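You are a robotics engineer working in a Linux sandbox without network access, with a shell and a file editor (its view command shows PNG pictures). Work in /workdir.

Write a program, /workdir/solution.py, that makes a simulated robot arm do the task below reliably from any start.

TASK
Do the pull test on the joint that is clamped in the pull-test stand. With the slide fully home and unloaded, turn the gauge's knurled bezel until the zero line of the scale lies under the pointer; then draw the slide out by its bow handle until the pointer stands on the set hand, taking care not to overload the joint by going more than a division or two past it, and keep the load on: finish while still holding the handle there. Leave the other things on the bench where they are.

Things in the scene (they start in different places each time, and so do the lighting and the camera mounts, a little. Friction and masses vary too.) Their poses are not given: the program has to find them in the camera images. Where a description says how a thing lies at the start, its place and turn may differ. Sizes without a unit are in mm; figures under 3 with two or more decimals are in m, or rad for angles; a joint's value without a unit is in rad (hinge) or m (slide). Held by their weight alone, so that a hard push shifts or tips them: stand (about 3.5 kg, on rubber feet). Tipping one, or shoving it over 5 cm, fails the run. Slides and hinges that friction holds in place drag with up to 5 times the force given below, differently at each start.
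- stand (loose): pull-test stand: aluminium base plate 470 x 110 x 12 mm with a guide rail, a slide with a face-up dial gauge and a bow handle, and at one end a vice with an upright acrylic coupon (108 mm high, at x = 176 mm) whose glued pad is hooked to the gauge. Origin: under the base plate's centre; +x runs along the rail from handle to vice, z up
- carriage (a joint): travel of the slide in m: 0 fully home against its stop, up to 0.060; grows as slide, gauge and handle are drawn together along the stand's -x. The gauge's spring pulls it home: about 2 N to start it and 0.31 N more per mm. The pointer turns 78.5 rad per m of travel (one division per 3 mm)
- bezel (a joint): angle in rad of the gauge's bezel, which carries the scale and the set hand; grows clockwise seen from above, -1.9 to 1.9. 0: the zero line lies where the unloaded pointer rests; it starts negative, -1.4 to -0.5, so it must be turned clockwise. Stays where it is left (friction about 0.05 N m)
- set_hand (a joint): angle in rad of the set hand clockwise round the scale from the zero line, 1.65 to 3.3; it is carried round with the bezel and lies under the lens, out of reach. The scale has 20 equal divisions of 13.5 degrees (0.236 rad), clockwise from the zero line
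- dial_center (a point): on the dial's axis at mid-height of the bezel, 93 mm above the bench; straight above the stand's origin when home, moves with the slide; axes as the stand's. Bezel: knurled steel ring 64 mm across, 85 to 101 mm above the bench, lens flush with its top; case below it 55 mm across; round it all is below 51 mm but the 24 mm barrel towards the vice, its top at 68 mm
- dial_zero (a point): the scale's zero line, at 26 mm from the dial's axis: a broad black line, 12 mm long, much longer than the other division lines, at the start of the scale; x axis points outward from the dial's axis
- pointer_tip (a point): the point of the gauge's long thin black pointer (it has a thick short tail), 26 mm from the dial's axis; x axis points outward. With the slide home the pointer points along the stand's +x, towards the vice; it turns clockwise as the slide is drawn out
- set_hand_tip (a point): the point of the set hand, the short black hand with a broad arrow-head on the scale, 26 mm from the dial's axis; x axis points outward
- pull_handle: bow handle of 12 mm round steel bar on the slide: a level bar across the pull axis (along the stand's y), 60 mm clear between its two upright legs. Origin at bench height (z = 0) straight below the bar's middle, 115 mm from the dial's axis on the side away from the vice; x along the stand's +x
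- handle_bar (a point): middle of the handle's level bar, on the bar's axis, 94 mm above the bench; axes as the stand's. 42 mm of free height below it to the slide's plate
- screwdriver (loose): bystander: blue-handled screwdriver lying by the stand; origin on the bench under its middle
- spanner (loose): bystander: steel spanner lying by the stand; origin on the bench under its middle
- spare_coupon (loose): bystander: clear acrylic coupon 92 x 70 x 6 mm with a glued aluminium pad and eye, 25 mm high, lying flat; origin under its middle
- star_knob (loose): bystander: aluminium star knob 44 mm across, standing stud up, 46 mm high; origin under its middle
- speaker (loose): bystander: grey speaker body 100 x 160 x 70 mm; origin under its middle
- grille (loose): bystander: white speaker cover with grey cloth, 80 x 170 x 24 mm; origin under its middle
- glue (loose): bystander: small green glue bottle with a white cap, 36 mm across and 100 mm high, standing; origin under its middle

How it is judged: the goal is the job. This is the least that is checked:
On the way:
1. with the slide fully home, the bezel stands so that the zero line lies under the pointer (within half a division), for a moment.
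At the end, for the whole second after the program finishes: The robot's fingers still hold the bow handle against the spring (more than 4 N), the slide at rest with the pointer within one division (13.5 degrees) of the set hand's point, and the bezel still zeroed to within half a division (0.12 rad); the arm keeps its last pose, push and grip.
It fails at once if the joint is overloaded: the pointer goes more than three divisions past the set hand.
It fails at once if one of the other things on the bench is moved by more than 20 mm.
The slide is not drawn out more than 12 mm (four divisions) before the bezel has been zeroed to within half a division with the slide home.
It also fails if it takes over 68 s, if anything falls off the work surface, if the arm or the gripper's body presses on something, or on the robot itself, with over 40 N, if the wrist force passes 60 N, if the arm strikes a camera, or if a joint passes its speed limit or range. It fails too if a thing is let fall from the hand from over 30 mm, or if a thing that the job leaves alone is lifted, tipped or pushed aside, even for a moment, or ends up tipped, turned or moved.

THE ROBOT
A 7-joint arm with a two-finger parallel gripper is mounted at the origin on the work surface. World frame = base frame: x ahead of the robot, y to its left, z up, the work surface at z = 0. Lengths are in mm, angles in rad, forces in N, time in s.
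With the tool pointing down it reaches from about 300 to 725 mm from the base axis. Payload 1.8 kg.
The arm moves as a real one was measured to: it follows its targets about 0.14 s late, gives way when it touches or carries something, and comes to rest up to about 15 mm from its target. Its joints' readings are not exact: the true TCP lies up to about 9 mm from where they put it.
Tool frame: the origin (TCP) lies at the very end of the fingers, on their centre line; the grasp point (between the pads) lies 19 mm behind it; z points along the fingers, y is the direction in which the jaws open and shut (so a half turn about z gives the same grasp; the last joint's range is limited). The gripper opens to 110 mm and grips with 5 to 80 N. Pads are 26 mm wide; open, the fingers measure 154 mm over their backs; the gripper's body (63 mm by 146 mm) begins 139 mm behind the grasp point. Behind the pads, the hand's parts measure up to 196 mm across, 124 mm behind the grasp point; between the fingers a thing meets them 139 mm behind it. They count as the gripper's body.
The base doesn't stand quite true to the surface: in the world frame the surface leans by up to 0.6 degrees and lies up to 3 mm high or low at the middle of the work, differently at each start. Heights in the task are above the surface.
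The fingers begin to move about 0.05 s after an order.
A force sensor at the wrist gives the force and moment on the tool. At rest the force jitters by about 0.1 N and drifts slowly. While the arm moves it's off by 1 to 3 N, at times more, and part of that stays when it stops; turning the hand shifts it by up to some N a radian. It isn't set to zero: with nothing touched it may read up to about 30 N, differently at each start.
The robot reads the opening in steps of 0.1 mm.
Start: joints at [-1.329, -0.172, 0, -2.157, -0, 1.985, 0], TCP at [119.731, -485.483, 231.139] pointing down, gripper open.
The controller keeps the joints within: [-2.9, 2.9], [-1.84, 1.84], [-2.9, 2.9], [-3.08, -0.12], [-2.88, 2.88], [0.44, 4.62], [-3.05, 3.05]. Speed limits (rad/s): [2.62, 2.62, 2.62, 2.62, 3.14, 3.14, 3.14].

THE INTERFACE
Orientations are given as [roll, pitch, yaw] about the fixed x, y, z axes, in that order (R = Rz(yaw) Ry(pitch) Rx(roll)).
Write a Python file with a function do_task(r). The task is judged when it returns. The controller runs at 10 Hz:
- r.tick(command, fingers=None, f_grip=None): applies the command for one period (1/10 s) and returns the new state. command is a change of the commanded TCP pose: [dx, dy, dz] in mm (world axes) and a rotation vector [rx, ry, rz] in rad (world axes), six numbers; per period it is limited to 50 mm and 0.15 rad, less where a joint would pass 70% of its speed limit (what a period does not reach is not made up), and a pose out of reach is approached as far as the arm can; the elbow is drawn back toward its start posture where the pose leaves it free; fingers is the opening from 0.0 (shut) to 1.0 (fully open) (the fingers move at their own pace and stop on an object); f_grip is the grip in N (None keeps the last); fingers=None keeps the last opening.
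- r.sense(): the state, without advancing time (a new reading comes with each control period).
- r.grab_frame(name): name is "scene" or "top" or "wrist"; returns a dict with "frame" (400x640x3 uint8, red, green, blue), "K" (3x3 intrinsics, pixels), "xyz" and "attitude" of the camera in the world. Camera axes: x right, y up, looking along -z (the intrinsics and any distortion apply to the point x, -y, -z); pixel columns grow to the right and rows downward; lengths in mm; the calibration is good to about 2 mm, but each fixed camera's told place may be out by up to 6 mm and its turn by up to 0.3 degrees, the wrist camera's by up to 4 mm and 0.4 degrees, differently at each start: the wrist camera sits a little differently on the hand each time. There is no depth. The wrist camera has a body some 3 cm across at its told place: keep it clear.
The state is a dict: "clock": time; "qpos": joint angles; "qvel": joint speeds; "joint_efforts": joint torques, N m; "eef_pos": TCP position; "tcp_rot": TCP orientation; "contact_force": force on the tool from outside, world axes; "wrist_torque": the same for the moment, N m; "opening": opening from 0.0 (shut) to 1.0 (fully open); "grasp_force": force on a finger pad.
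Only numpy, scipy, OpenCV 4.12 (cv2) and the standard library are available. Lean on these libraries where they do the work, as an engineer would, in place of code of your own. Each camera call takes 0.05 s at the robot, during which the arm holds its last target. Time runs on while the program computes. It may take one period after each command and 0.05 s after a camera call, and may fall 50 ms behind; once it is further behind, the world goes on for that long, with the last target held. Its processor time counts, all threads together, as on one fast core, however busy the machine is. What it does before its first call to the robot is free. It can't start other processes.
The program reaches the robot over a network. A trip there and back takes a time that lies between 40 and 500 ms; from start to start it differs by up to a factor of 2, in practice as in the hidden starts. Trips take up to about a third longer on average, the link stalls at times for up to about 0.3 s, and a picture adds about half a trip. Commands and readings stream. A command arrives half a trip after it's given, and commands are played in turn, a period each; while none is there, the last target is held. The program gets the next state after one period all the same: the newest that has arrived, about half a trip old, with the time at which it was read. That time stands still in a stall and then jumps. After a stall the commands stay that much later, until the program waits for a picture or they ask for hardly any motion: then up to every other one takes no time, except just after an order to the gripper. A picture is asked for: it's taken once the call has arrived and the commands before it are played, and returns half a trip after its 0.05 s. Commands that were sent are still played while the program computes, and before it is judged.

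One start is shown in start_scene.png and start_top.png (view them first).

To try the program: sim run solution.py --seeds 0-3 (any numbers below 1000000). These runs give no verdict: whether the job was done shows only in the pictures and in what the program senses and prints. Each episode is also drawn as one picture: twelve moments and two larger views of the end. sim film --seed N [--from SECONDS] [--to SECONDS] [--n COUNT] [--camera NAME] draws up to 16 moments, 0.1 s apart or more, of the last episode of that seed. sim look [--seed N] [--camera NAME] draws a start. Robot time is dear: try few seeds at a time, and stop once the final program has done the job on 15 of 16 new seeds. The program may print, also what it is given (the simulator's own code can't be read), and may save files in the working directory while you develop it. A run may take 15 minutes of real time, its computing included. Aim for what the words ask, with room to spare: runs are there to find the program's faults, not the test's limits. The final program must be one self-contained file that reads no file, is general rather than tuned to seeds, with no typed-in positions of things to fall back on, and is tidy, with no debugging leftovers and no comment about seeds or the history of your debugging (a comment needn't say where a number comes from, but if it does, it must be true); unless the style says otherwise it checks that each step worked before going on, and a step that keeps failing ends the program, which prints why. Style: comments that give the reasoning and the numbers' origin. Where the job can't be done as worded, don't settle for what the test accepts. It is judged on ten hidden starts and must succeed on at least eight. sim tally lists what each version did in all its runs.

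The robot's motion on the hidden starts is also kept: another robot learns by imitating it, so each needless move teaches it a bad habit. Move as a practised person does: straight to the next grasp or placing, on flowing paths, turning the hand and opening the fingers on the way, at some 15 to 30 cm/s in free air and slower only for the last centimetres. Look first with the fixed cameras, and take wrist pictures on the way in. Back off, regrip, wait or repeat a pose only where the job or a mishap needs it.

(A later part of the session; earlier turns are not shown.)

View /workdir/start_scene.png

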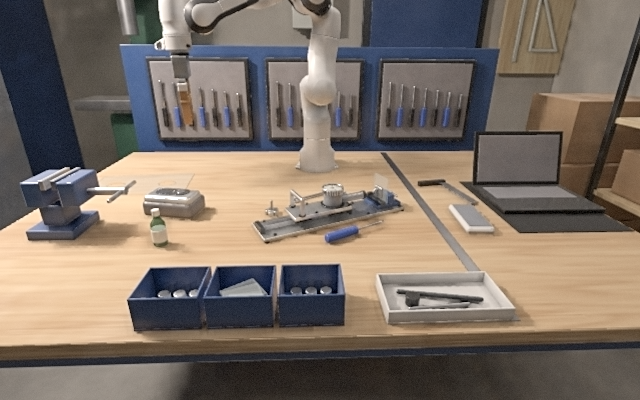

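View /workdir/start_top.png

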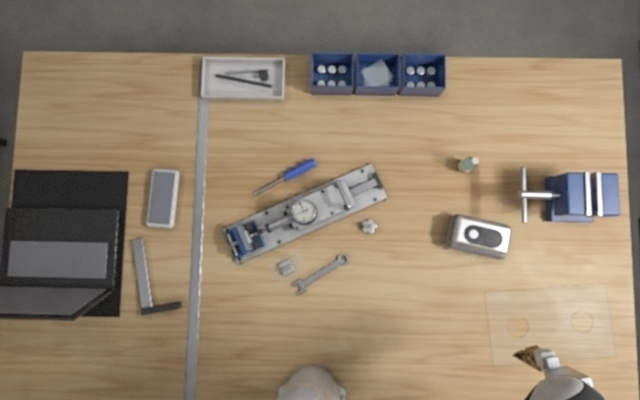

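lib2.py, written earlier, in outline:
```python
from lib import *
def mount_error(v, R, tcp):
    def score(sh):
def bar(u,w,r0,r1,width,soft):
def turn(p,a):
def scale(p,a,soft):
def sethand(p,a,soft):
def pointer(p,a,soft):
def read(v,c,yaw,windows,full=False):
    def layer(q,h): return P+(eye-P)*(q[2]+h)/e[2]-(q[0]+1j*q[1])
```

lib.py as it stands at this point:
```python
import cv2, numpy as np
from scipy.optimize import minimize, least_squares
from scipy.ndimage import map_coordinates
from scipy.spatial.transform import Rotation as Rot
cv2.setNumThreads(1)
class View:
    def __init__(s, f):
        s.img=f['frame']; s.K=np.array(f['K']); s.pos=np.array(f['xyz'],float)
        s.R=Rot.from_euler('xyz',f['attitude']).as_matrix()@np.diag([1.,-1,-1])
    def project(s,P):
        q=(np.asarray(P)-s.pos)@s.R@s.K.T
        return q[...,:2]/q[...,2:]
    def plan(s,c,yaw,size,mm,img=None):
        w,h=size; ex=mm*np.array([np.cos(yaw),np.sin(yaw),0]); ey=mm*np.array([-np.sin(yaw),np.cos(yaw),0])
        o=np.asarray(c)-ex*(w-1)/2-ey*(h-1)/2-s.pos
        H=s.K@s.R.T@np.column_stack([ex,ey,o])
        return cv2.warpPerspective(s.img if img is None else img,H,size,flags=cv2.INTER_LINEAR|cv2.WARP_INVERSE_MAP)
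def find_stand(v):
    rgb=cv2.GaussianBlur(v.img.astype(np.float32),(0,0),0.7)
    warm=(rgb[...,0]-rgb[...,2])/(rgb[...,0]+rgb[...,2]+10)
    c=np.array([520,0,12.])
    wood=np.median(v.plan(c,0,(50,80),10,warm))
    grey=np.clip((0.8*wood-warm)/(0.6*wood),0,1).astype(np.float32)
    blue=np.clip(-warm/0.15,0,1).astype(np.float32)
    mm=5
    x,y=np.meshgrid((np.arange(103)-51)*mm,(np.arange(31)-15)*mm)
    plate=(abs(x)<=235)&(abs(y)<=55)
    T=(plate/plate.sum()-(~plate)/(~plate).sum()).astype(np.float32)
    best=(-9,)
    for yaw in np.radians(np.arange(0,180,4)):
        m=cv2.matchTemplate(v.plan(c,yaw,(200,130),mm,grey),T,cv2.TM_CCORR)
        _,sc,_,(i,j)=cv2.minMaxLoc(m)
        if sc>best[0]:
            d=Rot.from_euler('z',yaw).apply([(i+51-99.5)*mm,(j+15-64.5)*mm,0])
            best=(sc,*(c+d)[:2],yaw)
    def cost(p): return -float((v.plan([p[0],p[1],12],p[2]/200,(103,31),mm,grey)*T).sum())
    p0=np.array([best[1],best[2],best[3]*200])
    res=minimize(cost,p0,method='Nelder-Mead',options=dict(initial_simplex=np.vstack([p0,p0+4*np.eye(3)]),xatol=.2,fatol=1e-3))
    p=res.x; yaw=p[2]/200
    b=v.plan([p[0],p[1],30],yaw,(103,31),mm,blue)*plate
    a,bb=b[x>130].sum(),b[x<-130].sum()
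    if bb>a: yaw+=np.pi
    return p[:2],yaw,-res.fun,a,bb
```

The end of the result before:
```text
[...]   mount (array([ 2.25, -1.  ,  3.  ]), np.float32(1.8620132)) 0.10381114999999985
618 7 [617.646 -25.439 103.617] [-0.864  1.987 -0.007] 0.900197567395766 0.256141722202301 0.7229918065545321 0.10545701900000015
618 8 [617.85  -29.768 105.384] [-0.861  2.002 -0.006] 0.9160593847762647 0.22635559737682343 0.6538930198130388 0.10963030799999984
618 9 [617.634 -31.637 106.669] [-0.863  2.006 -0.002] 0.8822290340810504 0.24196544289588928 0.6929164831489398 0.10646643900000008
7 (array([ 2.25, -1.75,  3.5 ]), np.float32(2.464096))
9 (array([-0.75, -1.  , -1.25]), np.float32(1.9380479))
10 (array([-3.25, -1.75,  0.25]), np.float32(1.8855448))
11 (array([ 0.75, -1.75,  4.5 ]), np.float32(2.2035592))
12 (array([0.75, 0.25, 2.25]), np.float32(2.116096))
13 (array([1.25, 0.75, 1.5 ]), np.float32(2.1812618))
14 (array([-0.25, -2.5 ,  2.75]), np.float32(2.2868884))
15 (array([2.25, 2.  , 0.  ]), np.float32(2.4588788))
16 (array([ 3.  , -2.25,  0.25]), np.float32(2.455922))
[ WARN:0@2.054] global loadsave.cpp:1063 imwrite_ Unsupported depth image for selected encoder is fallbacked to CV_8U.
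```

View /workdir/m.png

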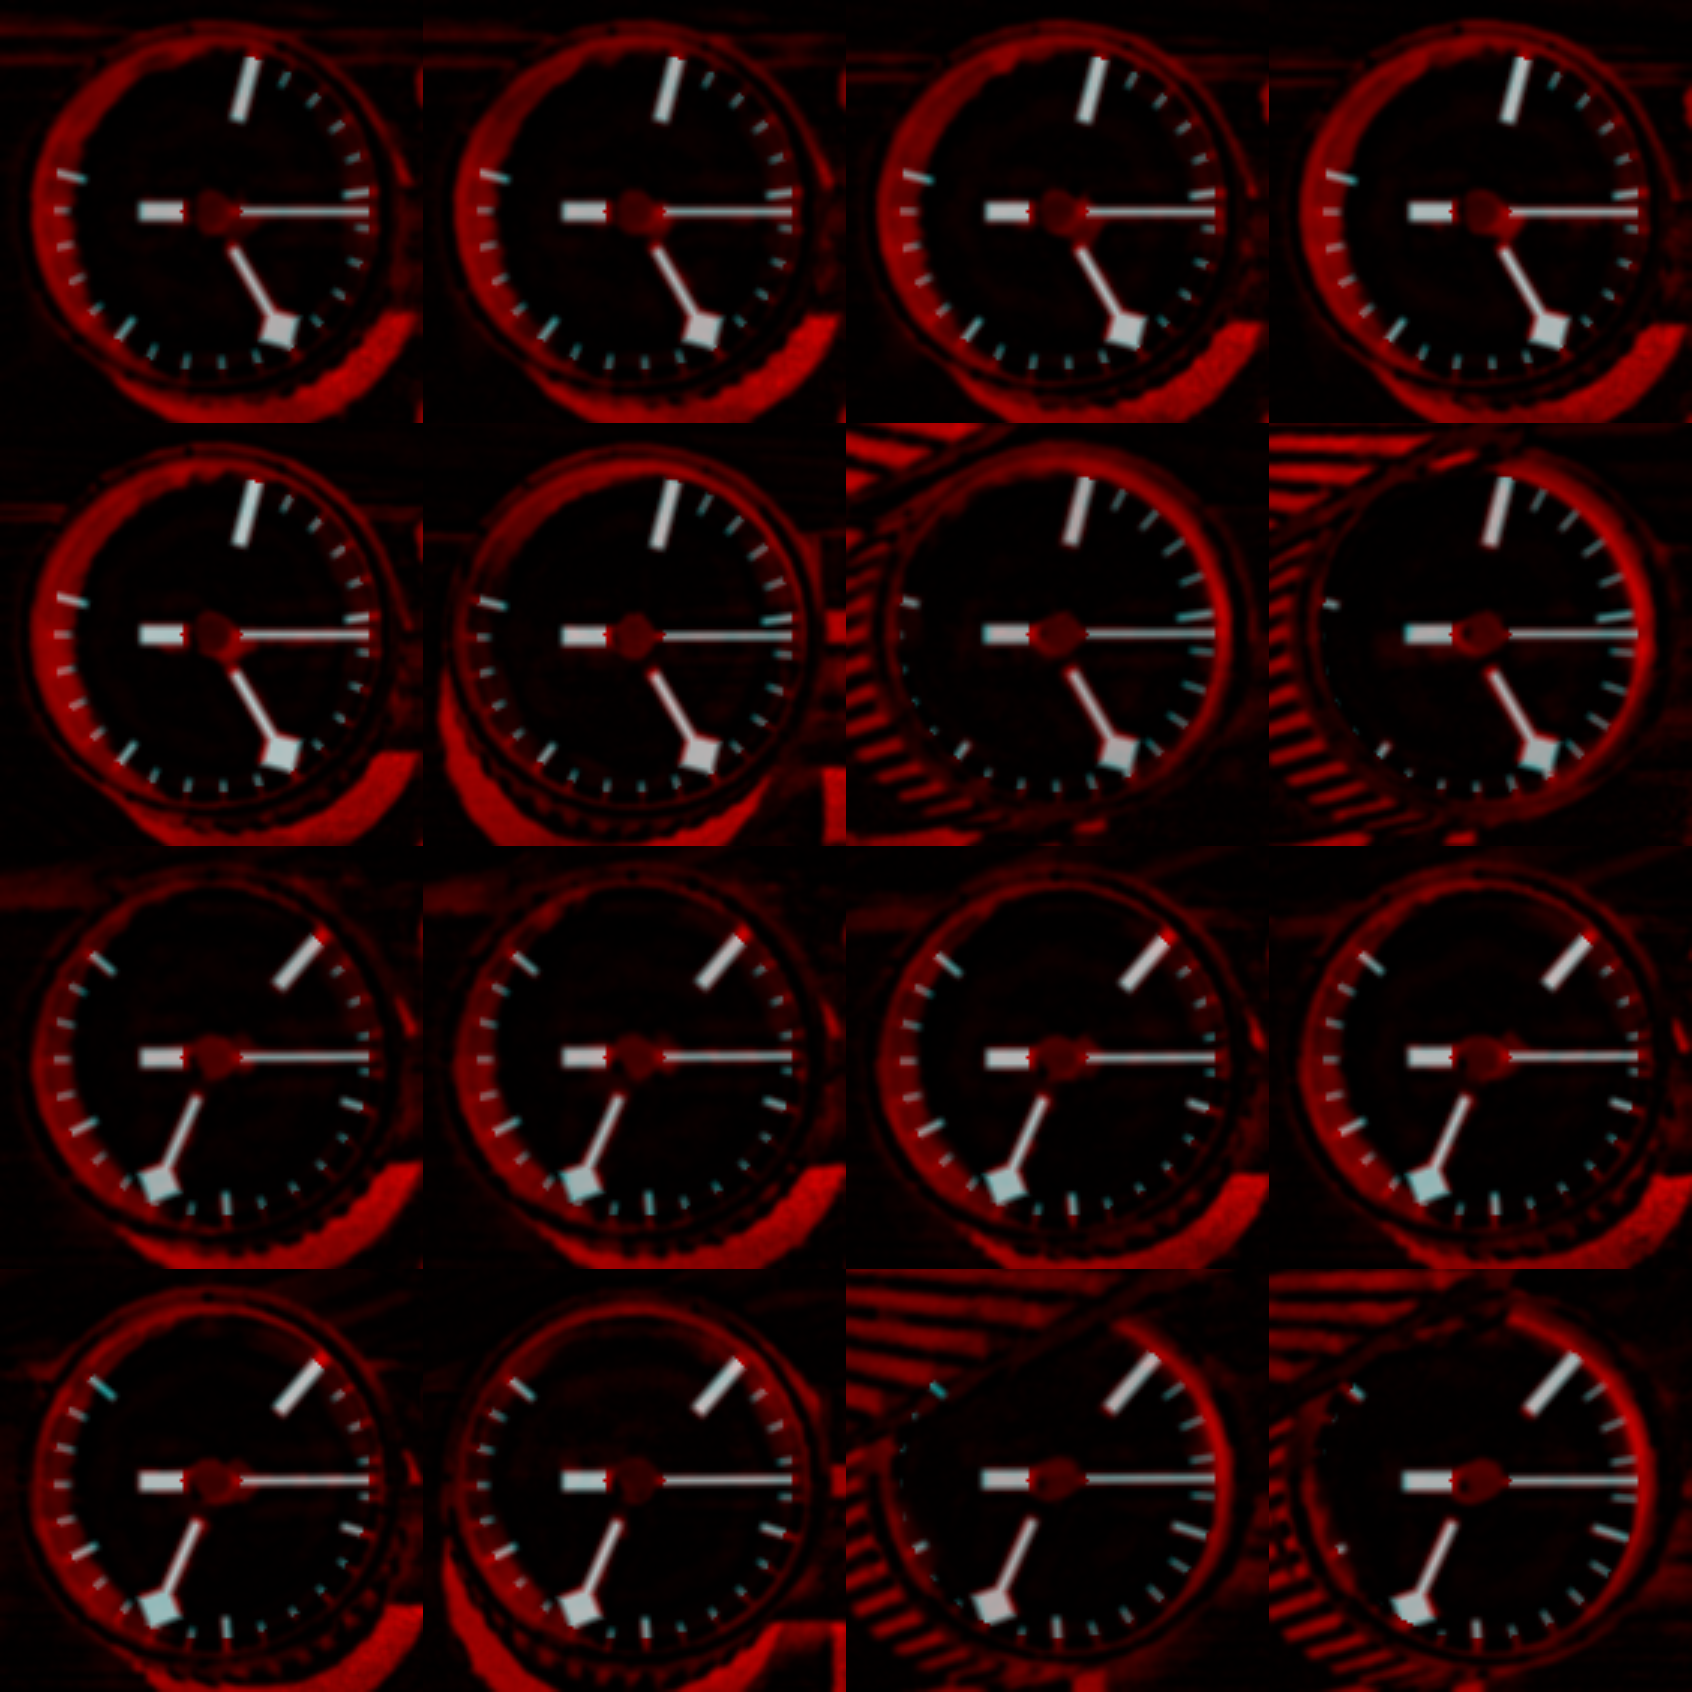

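```bash
cd /workdir; cat > t7.py <<'E'
from lib2 import *
import lib2,pickle
np.set_printoptions(precision=3,suppress=True,linewidth=200)
data=[];q0=[]
for si,n in enumerate((562,618)):
    xy,yaw,log,pics=pickle.load(open(f'd/p1_{n}.pkl','rb'))
    CR=Rot.from_euler('xyz',pics[1][2]['tcp_rot']); v1=View(pics[1][1]); X=CR.inv()*Rot.from_matrix(v1.R)
    sh=mount_error(v1,CR,pics[1][2]['eef_pos'])[0]
    c=None
    for i in (3,6,7,8,9):
        v=View(pics[i][1]); v.pos+=(Rot.from_matrix(v.R)*X.inv()).apply(sh)
        if c is None: c,a,*_=read(v,np.r_[xy,99],yaw,[(-1.6,-.3),(.1,3.),(-.2,.2)]); c[2]=99; q0+=[0,0,0,*a]
        g=cv2.cvtColor(v.plan(c,yaw,(201,201),.5),cv2.COLOR_RGB2GRAY).astype(np.float32)
        paper=cv2.morphologyEx(cv2.GaussianBlur(g,(0,0),1),cv2.MORPH_CLOSE,cv2.getStructuringElement(cv2.MORPH_ELLIPSE,(17,17)))
        dark=cv2.GaussianBlur(np.clip(1-g/(paper+1),0,1),(0,0),.7)
        y,x=(np.mgrid[:201,:201]-100)*.5;p=x+1j*y;m=(abs(p)>5)&(abs(p)<26)
        data.append((si,p[m],dark[m],Rot.from_euler('z',-yaw).apply(v.pos-c)))
keys=[k for k in G if k not in('z1','hh')]
def res(x):
    for k,val in zip(keys,x[12:]):G[k]=val
    o=[]
    for j,(si,P,D,e) in enumerate(data):
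        q=x[6*si:6*si+6];eye=e[0]+1j*e[1];d=x[12+len(keys)+2*j:][:2]
        M=np.max([f(P+(eye-P)*(q[2]+h)/e[2]-(q[0]+d[0]+1j*(q[1]+d[1])),a,1.3) for f,h,a in zip((scale,sethand,pointer),(0,G['hs'],G['hp']),q[3:])],0)
        o+= [.7*M-D, d*2]
    return np.concatenate(o)
x0=np.r_[q0,[G[k] for k in keys],np.zeros(20)];x0[[2,8]]=-3
r=least_squares(res,x0,max_nfev=30)
print(r.x[:12],dict(zip(keys,r.x[12:].round(2).tolist())),r.x[-20:])
E
python3 t7.py
```

```text
[ 0.062  0.461 -2.377 -1.321  1.04  -0.    -0.231  0.762 -0.663 -0.865  1.988 -0.007] {'z0': 16.09, 't0': 24.55, 'T0': 22.53, 'dia': 22.08, 'dd': 3.99, 's0': 6.05, 'tail': 11.99, 'hs': 0.72, 'hp': 2.44, 'tw': 0.62, 'Tw': 0.98, 'zw': 2.48, 'sw': 2.15, 'pw': 1.22, 'tlw': 3.25} [-0.248 -0.334 -0.1   -0.346  0.689 -0.021 -0.109  0.345 -0.232  0.356 -0.27  -0.265 -0.182  0.325  0.807  0.737 -0.159 -0.425 -0.196 -0.372]
```

```bash
cd /workdir; cat > solution.py <<'E'
"""Pull test: zero the gauge's bezel, then draw the slide out to the set hand and hold it.

The top camera finds the stand. The wrist camera then reads the dial by fitting a drawing of
it to the picture, which gives the dial's place as well as the angles of its marks.
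Lengths are in mm and angles in rad. Angles on the dial run clockwise seen from above,
from the stand's +x, which is where the unloaded pointer rests.
"""
from collections import deque, namedtuple

import cv2
import numpy as np
from scipy.ndimage import map_coordinates
from scipy.optimize import least_squares, minimize
from scipy.spatial.transform import Rotation

cv2.setNumThreads(1)  # processor time counts over all threads, so more of them gain nothing

# From the task's description.
PLATE_LENGTH, PLATE_WIDTH, PLATE_TOP = 470, 110, 12
BEZEL_WIDTH, BAR_WIDTH = 64, 12
BAR_DISTANCE, BAR_HEIGHT = 115, 94
DIVISION = np.radians(13.5)
POINTER_RATE = 0.0785  # rad per mm of the slide's travel
FULL_OPENING, PAD_WIDTH, GRASP_DEPTH = 110, 26, 19
PERIOD = 0.1

# Fitted to wrist pictures taken from several sides: the height of the dial's face above
# the bench, and of the two hands above the face (it shows as parallax from the handle).
FACE_HEIGHT, SET_HAND_LIFT, POINTER_LIFT = 97, 0.7, 2.4

# Heights of the fingertips above the bench.
LOOK_HEIGHT = 150   # 5 cm over the dial: clear of it whatever the top camera's error
BEZEL_HEIGHT = 80   # pads cover the ring (85 to 101) and stay 12 mm over the barrel (68)
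CLEAR_HEIGHT = 128  # crossing the dial and the bar, whose tops are at 101 and 100

MEAN_TURN = 0.95    # middle of the bezel's range of starts, 0.5 to 1.4
LEAN = 0.25         # leaning the hand back on the round bar keeps the dial in the picture
BEZEL_GRIP = 40     # N; the stiffest bezel, 0.25 N m, needs 4 N of friction on each pad
HANDLE_GRIP = 40    # N; well above the greatest pull, 2 + 0.31 * 42 = 15 N
BUMP_FORCE = 15     # N; far above the sensor's 1 to 3 N error in motion, far below its limit
ZERO_TOLERANCE = 0.04  # a third of the half division allowed
PULL_TOLERANCE = 0.07  # under a third of the one division allowed; 0.9 mm of travel

UP = np.array([0.0, 0.0, 1.0])
Dial = namedtuple("Dial", "centre zero set_hand pointer")


class StepFailed(Exception):
    """A step did not work; the message says why."""


def about_z(angle):
    return Rotation.from_euler("z", angle)


def wrap(angle):
    return (angle + np.pi) % (2 * np.pi) - np.pi


# ---------------------------------------------------------------- seeing

class View:
    """A picture with its camera; `axes` are x right, y down, z ahead."""

    def __init__(self, shot):
        self.image = shot["frame"]
        self.K = np.asarray(shot["K"])
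        self.eye = np.array(shot["xyz"], float)
        self.axes = Rotation.from_euler("xyz", shot["attitude"]).as_matrix() @ np.diag([1, -1, -1])

    def project(self, points):
        q = (np.asarray(points) - self.eye) @ self.axes @ self.K.T
        return q[..., :2] / q[..., 2:]

    def plan(self, image, centre, yaw, size, mm):
        """Redraw `image` on the level plane through `centre`: `mm` a pixel, columns along `yaw`."""
        ex, ey = about_z(yaw).apply([[mm, 0, 0], [0, mm, 0]])
        corner = centre - ex * (size[0] - 1) / 2 - ey * (size[1] - 1) / 2
        H = self.K @ self.axes.T @ np.column_stack([ex, ey, corner - self.eye])
        return cv2.warpPerspective(image, H, size, flags=cv2.INTER_LINEAR | cv2.WARP_INVERSE_MAP)


def warmth(image):
    """Red against blue, whatever the brightness: wood and brass > 0, steel 0, blue paint < 0."""
    red, _, blue = cv2.split(image.astype(np.float32))
    return (red - blue) / (red + blue + 10)


def contrast_kernel(inside, outside):
    return (inside / inside.sum() - outside / outside.sum()).astype(np.float32)


def find_stand(view):
    """The stand's origin and yaw: a plate-sized patch that is not wood, blue at its +x end."""
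    middle = np.array([512.0, 0.0, PLATE_TOP])  # of the arm's reach, 300 to 725
    warm = cv2.GaussianBlur(warmth(view.image), (0, 0), 0.7)
    wood = np.median(view.plan(warm, middle, 0, (50, 80), 10))
    not_wood = np.clip((0.8 * wood - warm) / (0.6 * wood), 0, 1)

    mm, size, area = 5, (103, 31), (220, 150)  # the plate with a 20 mm margin; the area searched
    x, y = np.meshgrid(*[(np.arange(n) - n // 2) * mm for n in size])
    plate = (abs(x) <= PLATE_LENGTH / 2) & (abs(y) <= PLATE_WIDTH / 2)
    kernel = contrast_kernel(plate, ~plate)

    def best_place(yaw):
        match = cv2.matchTemplate(view.plan(not_wood, middle, yaw, area, mm), kernel, cv2.TM_CCORR)
        _, score, _, at = cv2.minMaxLoc(match)
        offset = (at - np.subtract(area, size) / 2) * mm
        return score, *(middle + about_z(yaw).apply([*offset, 0]))[:2], yaw

    def patch(image, pose):
        return view.plan(image, np.array([*pose[:2], PLATE_TOP]), pose[2], size, mm)

    rough = np.array(max(map(best_place, np.radians(np.arange(0, 180, 4))))[1:])
    fit = minimize(lambda pose: -float(np.sum(patch(not_wood, pose) * kernel)), rough,
                   method="Nelder-Mead",
                   options={"initial_simplex": np.vstack([rough, rough + np.diag([4, 4, 0.02])]),
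                            "xatol": 0.1, "fatol": 1e-3})
    if -fit.fun < 0.6:  # 1 is a perfect match; the stand scores about 0.9
        raise StepFailed("the stand was not found in the top picture")
    blue = np.clip(-patch(warm, fit.x), 0, None) * plate
    vice_ahead = np.sum(blue * x) > 0
    return np.array([*fit.x[:2], 0.0]), wrap(fit.x[2] + (0 if vice_ahead else np.pi))


def find_mount_error(view, tcp, hand):
    """How far the wrist camera sits from its told place, in tool axes.

    Up to 4 mm and 0.4 degrees are enough to drag the slide out when the jaws shut on the
    bezel, so the outline of the open fingers is shifted until it lies on the picture's edges.
    """
    lab = cv2.cvtColor(view.image, cv2.COLOR_RGB2LAB).astype(np.float32)
    lab = cv2.GaussianBlur(lab, (0, 0), 0.8) * np.float32([1, 2.5, 2.5])  # colour marks them best
    gx, gy = cv2.Sobel(lab, -1, 1, 0), cv2.Sobel(lab, -1, 0, 1)
    x, y = PAD_WIDTH / 2, FULL_OPENING / 2
    outline = np.array([[x, y + 20, -50], [x, y, 0], [-x, y, 0], [-x, y, -50]])  # back, tip, pad
    edges = []
    for side in (-1, 1):
        corners = tcp + hand.apply(outline * [1, side, 1])
        for a, b in zip(corners, corners[1:]):
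            along = view.project(b) - view.project(a)
            tx, ty = np.float32(along / np.linalg.norm(along))
            # The root keeps one strong edge from outvoting the five others.
            strength = np.sqrt(np.linalg.norm(gx * ty - gy * tx, axis=2))
            edges.append((np.linspace(a, b, 22)[1:-1], strength))

    error = np.zeros(3)
    for step, reach in ((1.0, 6), (0.25, 4)):
        trials = error + step * (np.indices([2 * reach + 1] * 3).reshape(3, -1).T - reach)
        shifts = hand.apply(trials)[:, None]
        score = sum(map_coordinates(strength, view.project(points - shifts).T[::-1], order=1).sum(0)
                    for points, strength in edges)
        error = trials[score.argmax()]
    return error


# The dial's marks as ink (0 to 1) at the points p, complex numbers in mm from its axis.
# Their sizes were fitted to wrist pictures. BLUR is the width of an edge in those pictures.
BLUR = 1.3


def stroke(along, across, start, end, width):
    return (np.clip((width / 2 - abs(across)) / BLUR + 0.5, 0, np.minimum(1, width / BLUR))
            * np.clip(np.minimum(along - start, end - along) / BLUR + 0.5, 0, 1))


def draw_scale(p, angle):
    round_scale = (-np.angle(p) - angle + np.pi / 4) % (2 * np.pi) - np.pi / 4  # cut in the gap
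    line = np.clip(np.round(round_scale / DIVISION), 0, 20).astype(int)
    start, width = np.full(21, 24.5), np.full(21, 0.6)
    start[::5], width[::5] = 22.5, 1.0
    start[0], width[0] = 16, 2.5
    return stroke(abs(p), abs(p) * (round_scale - line * DIVISION), start[line], 28, width[line])


def draw_set_hand(p, angle):
    q = p * np.exp(1j * angle)
    head = np.clip((4 - abs(q.real - 22) - abs(q.imag)) / (np.sqrt(2) * BLUR) + 0.5, 0, 1)
    return np.maximum(head, stroke(q.real, q.imag, 6, 22, 2.1))


def draw_pointer(p, angle):
    q = p * np.exp(1j * angle)
    return np.maximum(stroke(q.real, q.imag, 0, 27, 1.2), stroke(q.real, q.imag, -12, 0, 3.2))


LAYERS = ((draw_scale, 0), (draw_set_hand, SET_HAND_LIFT), (draw_pointer, POINTER_LIFT))


def fit_dial(view, near, yaw, windows):
    """Read the dial, which lies within 30 mm of `near`; None if the drawing does not match.

    `windows` bound the angles of the zero line, the set hand and the pointer.
    """
    mm, size, to_world = 0.5, (201, 201), about_z(yaw)
    y, x = (np.indices(size) - 100) * mm
    p = x + 1j * y

    # The brass hub, 7 mm across, is the one warm spot with a neutral ring around it.
    radius = abs(p[60:-60, 60:-60])
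    hub = contrast_kernel(radius < 3.2, (radius > 5) & (radius < 20))
    match = cv2.matchTemplate(warmth(view.plan(view.image, near, yaw, size, mm)), hub, cv2.TM_CCORR)
    column, row = cv2.minMaxLoc(match)[3]
    centre = near + to_world.apply([(column - 60) * mm, (row - 60) * mm, 0])

    # Ink is darkness relative to the face around it, which takes out the hand's shadow.
    grey = cv2.cvtColor(view.plan(view.image, centre, yaw, size, mm), cv2.COLOR_RGB2GRAY)
    grey = grey.astype(np.float32)
    face = cv2.morphologyEx(cv2.GaussianBlur(grey, (0, 0), 1), cv2.MORPH_CLOSE,
                            cv2.getStructuringElement(cv2.MORPH_ELLIPSE, (17, 17)))
    ink = cv2.GaussianBlur(np.clip(1 - grey / (face + 1), 0, 1), (0, 0), 0.7)
    # Between hub and rim; every other pixel is enough and halves the arm's wait.
    used = (abs(p) > 5) & (abs(p) < 26.5) & (np.indices(size).sum(0) % 2 == 0)
    p, ink = p[used], ink[used]
    eye = to_world.inv().apply(view.eye - centre)

    def on_layer(shift, lift):
        """Where each pixel's ray meets a layer of the dial, had its face moved by `shift`."""
        return p + (complex(*eye[:2]) - p) * (shift[2] + lift) / eye[2] - complex(*shift[:2])

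    def drawing(q):
        return np.max([draw(on_layer(q[:3], lift), angle)
                       for (draw, lift), angle in zip(LAYERS, q[3:6])], axis=0)

    # Lay the marks on one by one, pointer first, so that none is taken for another; then
    # refine place, angles and blackness together. The hub is about level with the pointer.
    blackness, angles, drawn = 0.7, np.zeros(3), np.zeros_like(ink)
    under_hub = np.array([*(-eye[:2] * POINTER_LIFT / eye[2]), -POINTER_LIFT])
    for i in (2, 1, 0):
        draw, lift = LAYERS[i]
        points = on_layer(under_hub, lift)
        trials = np.arange(*windows[i], 0.04)
        pictures = np.array([np.maximum(drawn, draw(points, angle)) for angle in trials])
        best = np.sum((blackness * pictures - ink) ** 2, axis=1).argmin()
        angles[i], drawn = trials[best], pictures[best]
    q = least_squares(lambda q: q[6] * drawing(q) - ink, [*under_hub, *angles, blackness],
                      x_scale=[1, 1, 5, 0.05, 0.05, 0.05, 0.2], ftol=1e-3, max_nfev=12).x
    if not np.corrcoef(drawing(q), ink)[0, 1] > 0.6:  # a right fit gives 0.8 to 0.9
        return None
    return Dial(centre + to_world.apply(q[:3]), *q[3:6])


def around(angle, margin):
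    return angle - margin, angle + margin


# ---------------------------------------------------------------- moving

def easing(duration, ramp):
    """Share of a move done after each period: a steady pace between two smooth ramps."""
    n = max(2, int(np.ceil(duration / PERIOD)))
    t = (np.arange(n) + 0.5) * PERIOD
    pace = np.sin(np.pi / 2 * np.minimum(1, np.minimum(t, t[::-1]) / ramp)) ** 2
    return np.cumsum(pace) / pace.sum()


def curve(points):
    """Points along the Bezier curve with these control points, and the distance to each."""
    u = np.linspace(0, 1, 100)[:, None, None]
    points = np.array(points)[None]
    while points.shape[1] > 1:
        points = (1 - u) * points[:, :-1] + u * points[:, 1:]
    path = points[:, 0]
    return path, np.r_[0, np.cumsum(np.linalg.norm(np.diff(path, axis=0), axis=1))]


class Arm:
    """Streams poses to the robot. The hand's attitude is a yaw, and a lean about `lean_axis`."""

    def __init__(self, robot):
        self.robot = robot
        self.state = robot.sense()
        self.goal = self.tcp             # where the TCP should be
        self.trim = np.zeros(3)          # added to it, against the arm's sag and friction
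        self.yaw, self.lean, self.lean_axis = self.state["tcp_rot"][2], 0.0, np.zeros(3)
        self.sent = self.tcp, self.hand
        self.trail = deque([self.goal], maxlen=6)

    @property
    def tcp(self):
        return np.array(self.state["eef_pos"])

    @property
    def hand(self):
        return Rotation.from_euler("xyz", self.state["tcp_rot"])

    @property
    def force(self):
        return np.array(self.state["contact_force"])

    @property
    def gap(self):
        return self.state["opening"] * FULL_OPENING

    def tick(self, gap=None, grip=None):
        place = self.goal + self.trim
        attitude = (Rotation.from_rotvec(self.lean * self.lean_axis)
                    * Rotation.from_euler("xyz", [np.pi, 0, self.yaw]))
        change = np.r_[place - self.sent[0], (attitude * self.sent[1].inv()).as_rotvec()]
        self.state = self.robot.tick(change, None if gap is None else gap / FULL_OPENING, grip)
        self.sent = place, attitude
        self.trail.append(self.goal)

    def keep_on_track(self):
        """Trim away the distance to the recent path; mere lateness along it is no error."""
        trail = np.array(self.trail)
        path = np.linspace(trail[:-1], trail[1:], 20).reshape(-1, 3)
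        errors = path - self.tcp
        self.trim += 0.2 * errors[np.linalg.norm(errors, axis=1).argmin()]

    def move(self, points, speed, yaw=None, lean=None, gap=None, ramp=0.4, each_period=None):
        """Follow a curve from the present goal, turning, leaning and setting the jaws on the way."""
        path, distance = curve([self.goal, *points])
        start = np.array([self.yaw, self.lean, self.gap])
        end = np.array([s if e is None else e for s, e in zip(start, (yaw, lean, gap))])
        # 1.2 rad/s stays under the controller's cap of 0.15 rad a period.
        cruise = max(distance[-1] / speed, np.linalg.norm((end - start)[:2]) / 1.2)
        for share in easing(cruise + ramp, ramp):
            self.goal = np.array([np.interp(share * distance[-1], distance, c) for c in path.T])
            self.yaw, self.lean, opening = start + share * (end - start)
            self.tick(None if gap is None else opening)
            if each_period:
                each_period(share)


class PullTest:
    def __init__(self, robot):
        self.robot = robot
        self.arm = Arm(robot)

    def run(self):
        self.survey()
        self.approach_dial()
        self.zero_bezel()
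        self.take_handle()
        self.pull()

    def survey(self):
        arm = self.arm
        origin, self.stand_yaw = find_stand(View(self.robot.grab_frame("top")))
        self.centre = origin + FACE_HEIGHT * UP
        view = View(self.robot.grab_frame("wrist"))
        # Kept in the camera's own axes, so that it turns with the hand.
        self.mount_error = arm.hand.apply(find_mount_error(view, arm.tcp, arm.hand)) @ view.axes

    @property
    def ahead(self):
        return about_z(self.stand_yaw).apply([1, 0, 0])

    @property
    def handle_yaw(self):
        """Jaws along the rail; of the two such grasps, the one nearer mid-range of the wrist."""
        return self.stand_yaw % np.pi - np.pi / 2

    def above(self, height):
        return self.centre + (height - FACE_HEIGHT) * UP

    def read_dial(self, near, windows):
        for _ in range(3):
            view = View(self.robot.grab_frame("wrist"))
            self.arm.state = self.robot.sense()
            view.eye += view.axes @ self.mount_error
            dial = fit_dial(view, near, self.stand_yaw, windows)
            if dial:
                return dial
        raise StepFailed("the dial could not be read in three wrist pictures")

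    def lower(self, points, speed, **how):
        arm = self.arm
        free = arm.force

        def watch(share):
            if share > 0.5:
                arm.keep_on_track()
            if np.linalg.norm(arm.force - free) > BUMP_FORCE:
                raise StepFailed("the fingers met something on the way down")

        arm.move(points, speed, each_period=watch, **how)

    def grasp(self, width, grip, name):
        arm = self.arm
        for gap in np.linspace(arm.gap, width + 4, 5)[1:]:
            arm.keep_on_track()
            arm.tick(gap, grip)
        for i in range(15):
            arm.tick(max(0, width - 4 * i))
            if arm.state["grasp_force"] > grip / 2:
                break
        arm.tick(0)
        if abs(arm.gap - width) > 5:
            raise StepFailed(f"the jaws shut to {arm.gap:.0f} mm, not on the {name}")

    def approach_dial(self):
        arm = self.arm
        look = self.above(LOOK_HEIGHT)
        arm.move([look + 80 * UP, look], 280, yaw=self.handle_yaw + MEAN_TURN, ramp=0.7)
        dial = self.read_dial(self.above(FACE_HEIGHT + POINTER_LIFT),
                              [(-1.6, -0.3), (0.1, 3.0), around(0, 0.2)])
        self.centre = dial.centre
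        self.stand_yaw -= dial.pointer
        self.zero = dial.zero - dial.pointer
        self.load = dial.set_hand - dial.zero
        print("dial", dial)

    def zero_bezel(self):
        arm = self.arm
        seat = self.above(BEZEL_HEIGHT)
        self.lower([seat + 50 * UP, seat + 30 * UP, seat], 120, gap=BEZEL_WIDTH + 26)
        self.grasp(BEZEL_WIDTH, BEZEL_GRIP, "bezel")
        for _ in range(4):
            arm.move([arm.goal], 1, yaw=arm.yaw + self.zero, ramp=0.3)
            arm.tick(), arm.tick()
            dial = self.read_dial(self.centre, [around(0, .5), around(self.load, .5), (-.1, .6)])
            print("turned", arm.state["clock"], dial)
            self.zero = dial.zero
            if abs(self.zero) < ZERO_TOLERANCE:
                return
        raise StepFailed("the bezel would not settle on zero")

    def take_handle(self):
        arm = self.arm
        for _ in range(3):
            arm.tick(BEZEL_WIDTH + 24)
        arm.lean_axis = np.cross(self.ahead, UP)
        shaft = Rotation.from_rotvec(LEAN * arm.lean_axis).apply(UP)
        bar = self.above(BAR_HEIGHT) - BAR_DISTANCE * self.ahead
        seat = bar - GRASP_DEPTH * shaft
        top = self.above(CLEAR_HEIGHT)
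        over = seat + 55 * shaft
        arm.move([top, top + 10 * UP, over + 20 * UP, over], 200, yaw=self.handle_yaw, lean=LEAN)
        self.lower([seat], 120, gap=BAR_WIDTH + 30)
        self.grasp(BAR_WIDTH, HANDLE_GRIP, "handle")

    def pull(self):
        arm = self.arm
        expected = 0.2
        for _ in range(6):
            dial = self.read_dial(self.centre - expected / POINTER_RATE * self.ahead,
                                  [around(0, .2), around(self.load, .2), around(expected, .8)])
            print("pull", arm.state["clock"], dial, arm.tcp @ self.ahead, arm.goal @ self.ahead)
            short = dial.set_hand - dial.pointer
            if abs(short) < PULL_TOLERANCE:
                return
            arm.move([arm.goal - short / POINTER_RATE * self.ahead], 40)
            for _ in range(3):
                arm.tick()
            expected = dial.set_hand - 0.3
        raise StepFailed("the pointer would not settle on the set hand")


def do_task(r):
    try:
        PullTest(r).run()
    except StepFailed as reason:
        print(f"Stopped: {reason}.")
E
cat > harness.py <<'E'

import pickle as _pk
_do=do_task
class _P:
    def __init__(s,r): s.r=r; s.log=[]; s.pics=[]; s.c=np.array(r.sense()['eef_pos']); s.a=0
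    def sense(s): return s.r.sense()
    def tick(s,c,fingers=None,f_grip=None):
        st=s.r.tick(c,fingers,f_grip); s.c=s.c+c[:3]; s.a+=c[5]; s.log.append((s.c,s.a,fingers,st)); return st
    def grab_frame(s,n):
        f=s.r.grab_frame(n); s.pics.append((n,f,s.r.sense())); return f
def do_task(r):
    p=_P(r); t=PullTest(p)
    try: t.run()
    except StepFailed as e: print('STOPPED',e)
    finally:
        t0=r.sense()['clock']
        for k in range(2):
            for _ in range(k*9): p.tick(np.zeros(6))
            try:
                v=View(p.grab_frame('wrist')); v.eye+=v.axes@t.mount_error
                d=fit_dial(v,t.centre-t.load/POINTER_RATE*t.ahead,t.stand_yaw,[around(0,.3),around(t.load,.3),around(t.load,.8)])
                print('AFTER t=%.1f zero %.3f ptr-set %.3f load %.2f'%(t0,d.zero,d.pointer-d.set_hand,t.load))
            except Exception as e: print('after failed',e)
        name='r_%d_%d'%tuple(p.pics[0][1]['xyz'][[0,2]]*10); print(name)
        _pk.dump((p.log,p.pics,t.stand_yaw,t.centre),open(f'/workdir/d/{name}.pkl','wb'))
E
cat > show.py <<'E'
import pickle,sys,numpy as np,cv2
from scipy.spatial.transform import Rotation as R
np.set_printoptions(precision=1,suppress=True,linewidth=200,formatter={'float':'{:6.1f}'.format})
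log,pics,yaw,c=pickle.load(open(f'd/{sys.argv[1]}.pkl','rb'))
t0=float(sys.argv[2]) if len(sys.argv)>2 else 0
Q=R.from_euler('z',-yaw); c=c*[1,1,0]+[0,0,c[2]-97]
f0=None
for p,a,f,s in log:
    if s['clock']<t0: continue
    if f0 is None:f0=s['contact_force']
    print('%5.2f'%s['clock'],Q.apply(p-c),Q.apply(s['eef_pos']-c),'yaw %6.3f %6.3f'%(a-1.329,s['tcp_rot'][2]),'F',Q.apply(s['contact_force']-f0),'Mz %5.2f gap %5.1f g %4.1f'%(s['wrist_torque'][2],s['opening']*110,s['grasp_force']))
print([round(s['clock'],2) for _,_,s in pics])
ims=[f['frame'] for _,f,_ in pics[2:]]
ims+=[ims[0]*0]*(-len(ims)%3)
cv2.imwrite('m.png',np.vstack([np.hstack(ims[i:i+3]) for i in range(0,len(ims),3)])[...,::-1])
E
cat solution.py harness.py > dev.py; sim run dev.py --seeds 2
```

```text
seed 2: ran (17.02 s, 0.32 s of it while the program computed)
  peaks (forces smoothed over 0.04 s; joint_speed as a share of its limit): {'wrist_N': 7.32, 'joint_speed': 0.32}
  printed:
    dial Dial(centre=array([618.03488135, -26.4050894 , 100.5229344 ]), zero=np.float64(-0.8622515157670535), set_hand=np.float64(1.9895413344883812), pointer=np.float64(-0.005392129125402845))
    turned 7.6333 Dial(centre=array([617.70226138, -25.75573031, 100.59499673]), zero=np.float64(-0.05390787406116699), set_hand=np.float64(2.7975146541232494), pointer=np.float64(9.434486540002421e-05))
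    turned 8.4667 Dial(centre=array([617.57053701, -25.66294352, 100.33965618]), zero=np.float64(0.01804375209495522), set_hand=np.float64(2.868416532302676), pointer=np.float64(-0.005223605227107501))
    pull 12.3 Dial(centre=array([617.88846236, -31.32297726, 103.50041722]), zero=np.float64(0.0238639903762885), set_hand=np.float64(2.876735057260871), pointer=np.float64(0.002008481709741024)) 85.65000501512976 86.13480970879505
    pull 14.225 Dial(centre=array([612.34405829, -45.10738456, 101.81458644]), zero=np.float64(0.017572456186271856), set_hand=np.float64(2.879429926287259), pointer=np.float64(2.8594578627077447)) 69.87051945544269 49.51408900113734
    AFTER t=14.2 zero 0.019 ptr-set 0.015 load 2.85
    AFTER t=14.2 zero 0.018 ptr-set -0.011 load 2.85
    r_4099_12486
seed 2 drawn, picture: /workdir/pics/film_5_2.png
1 run
```

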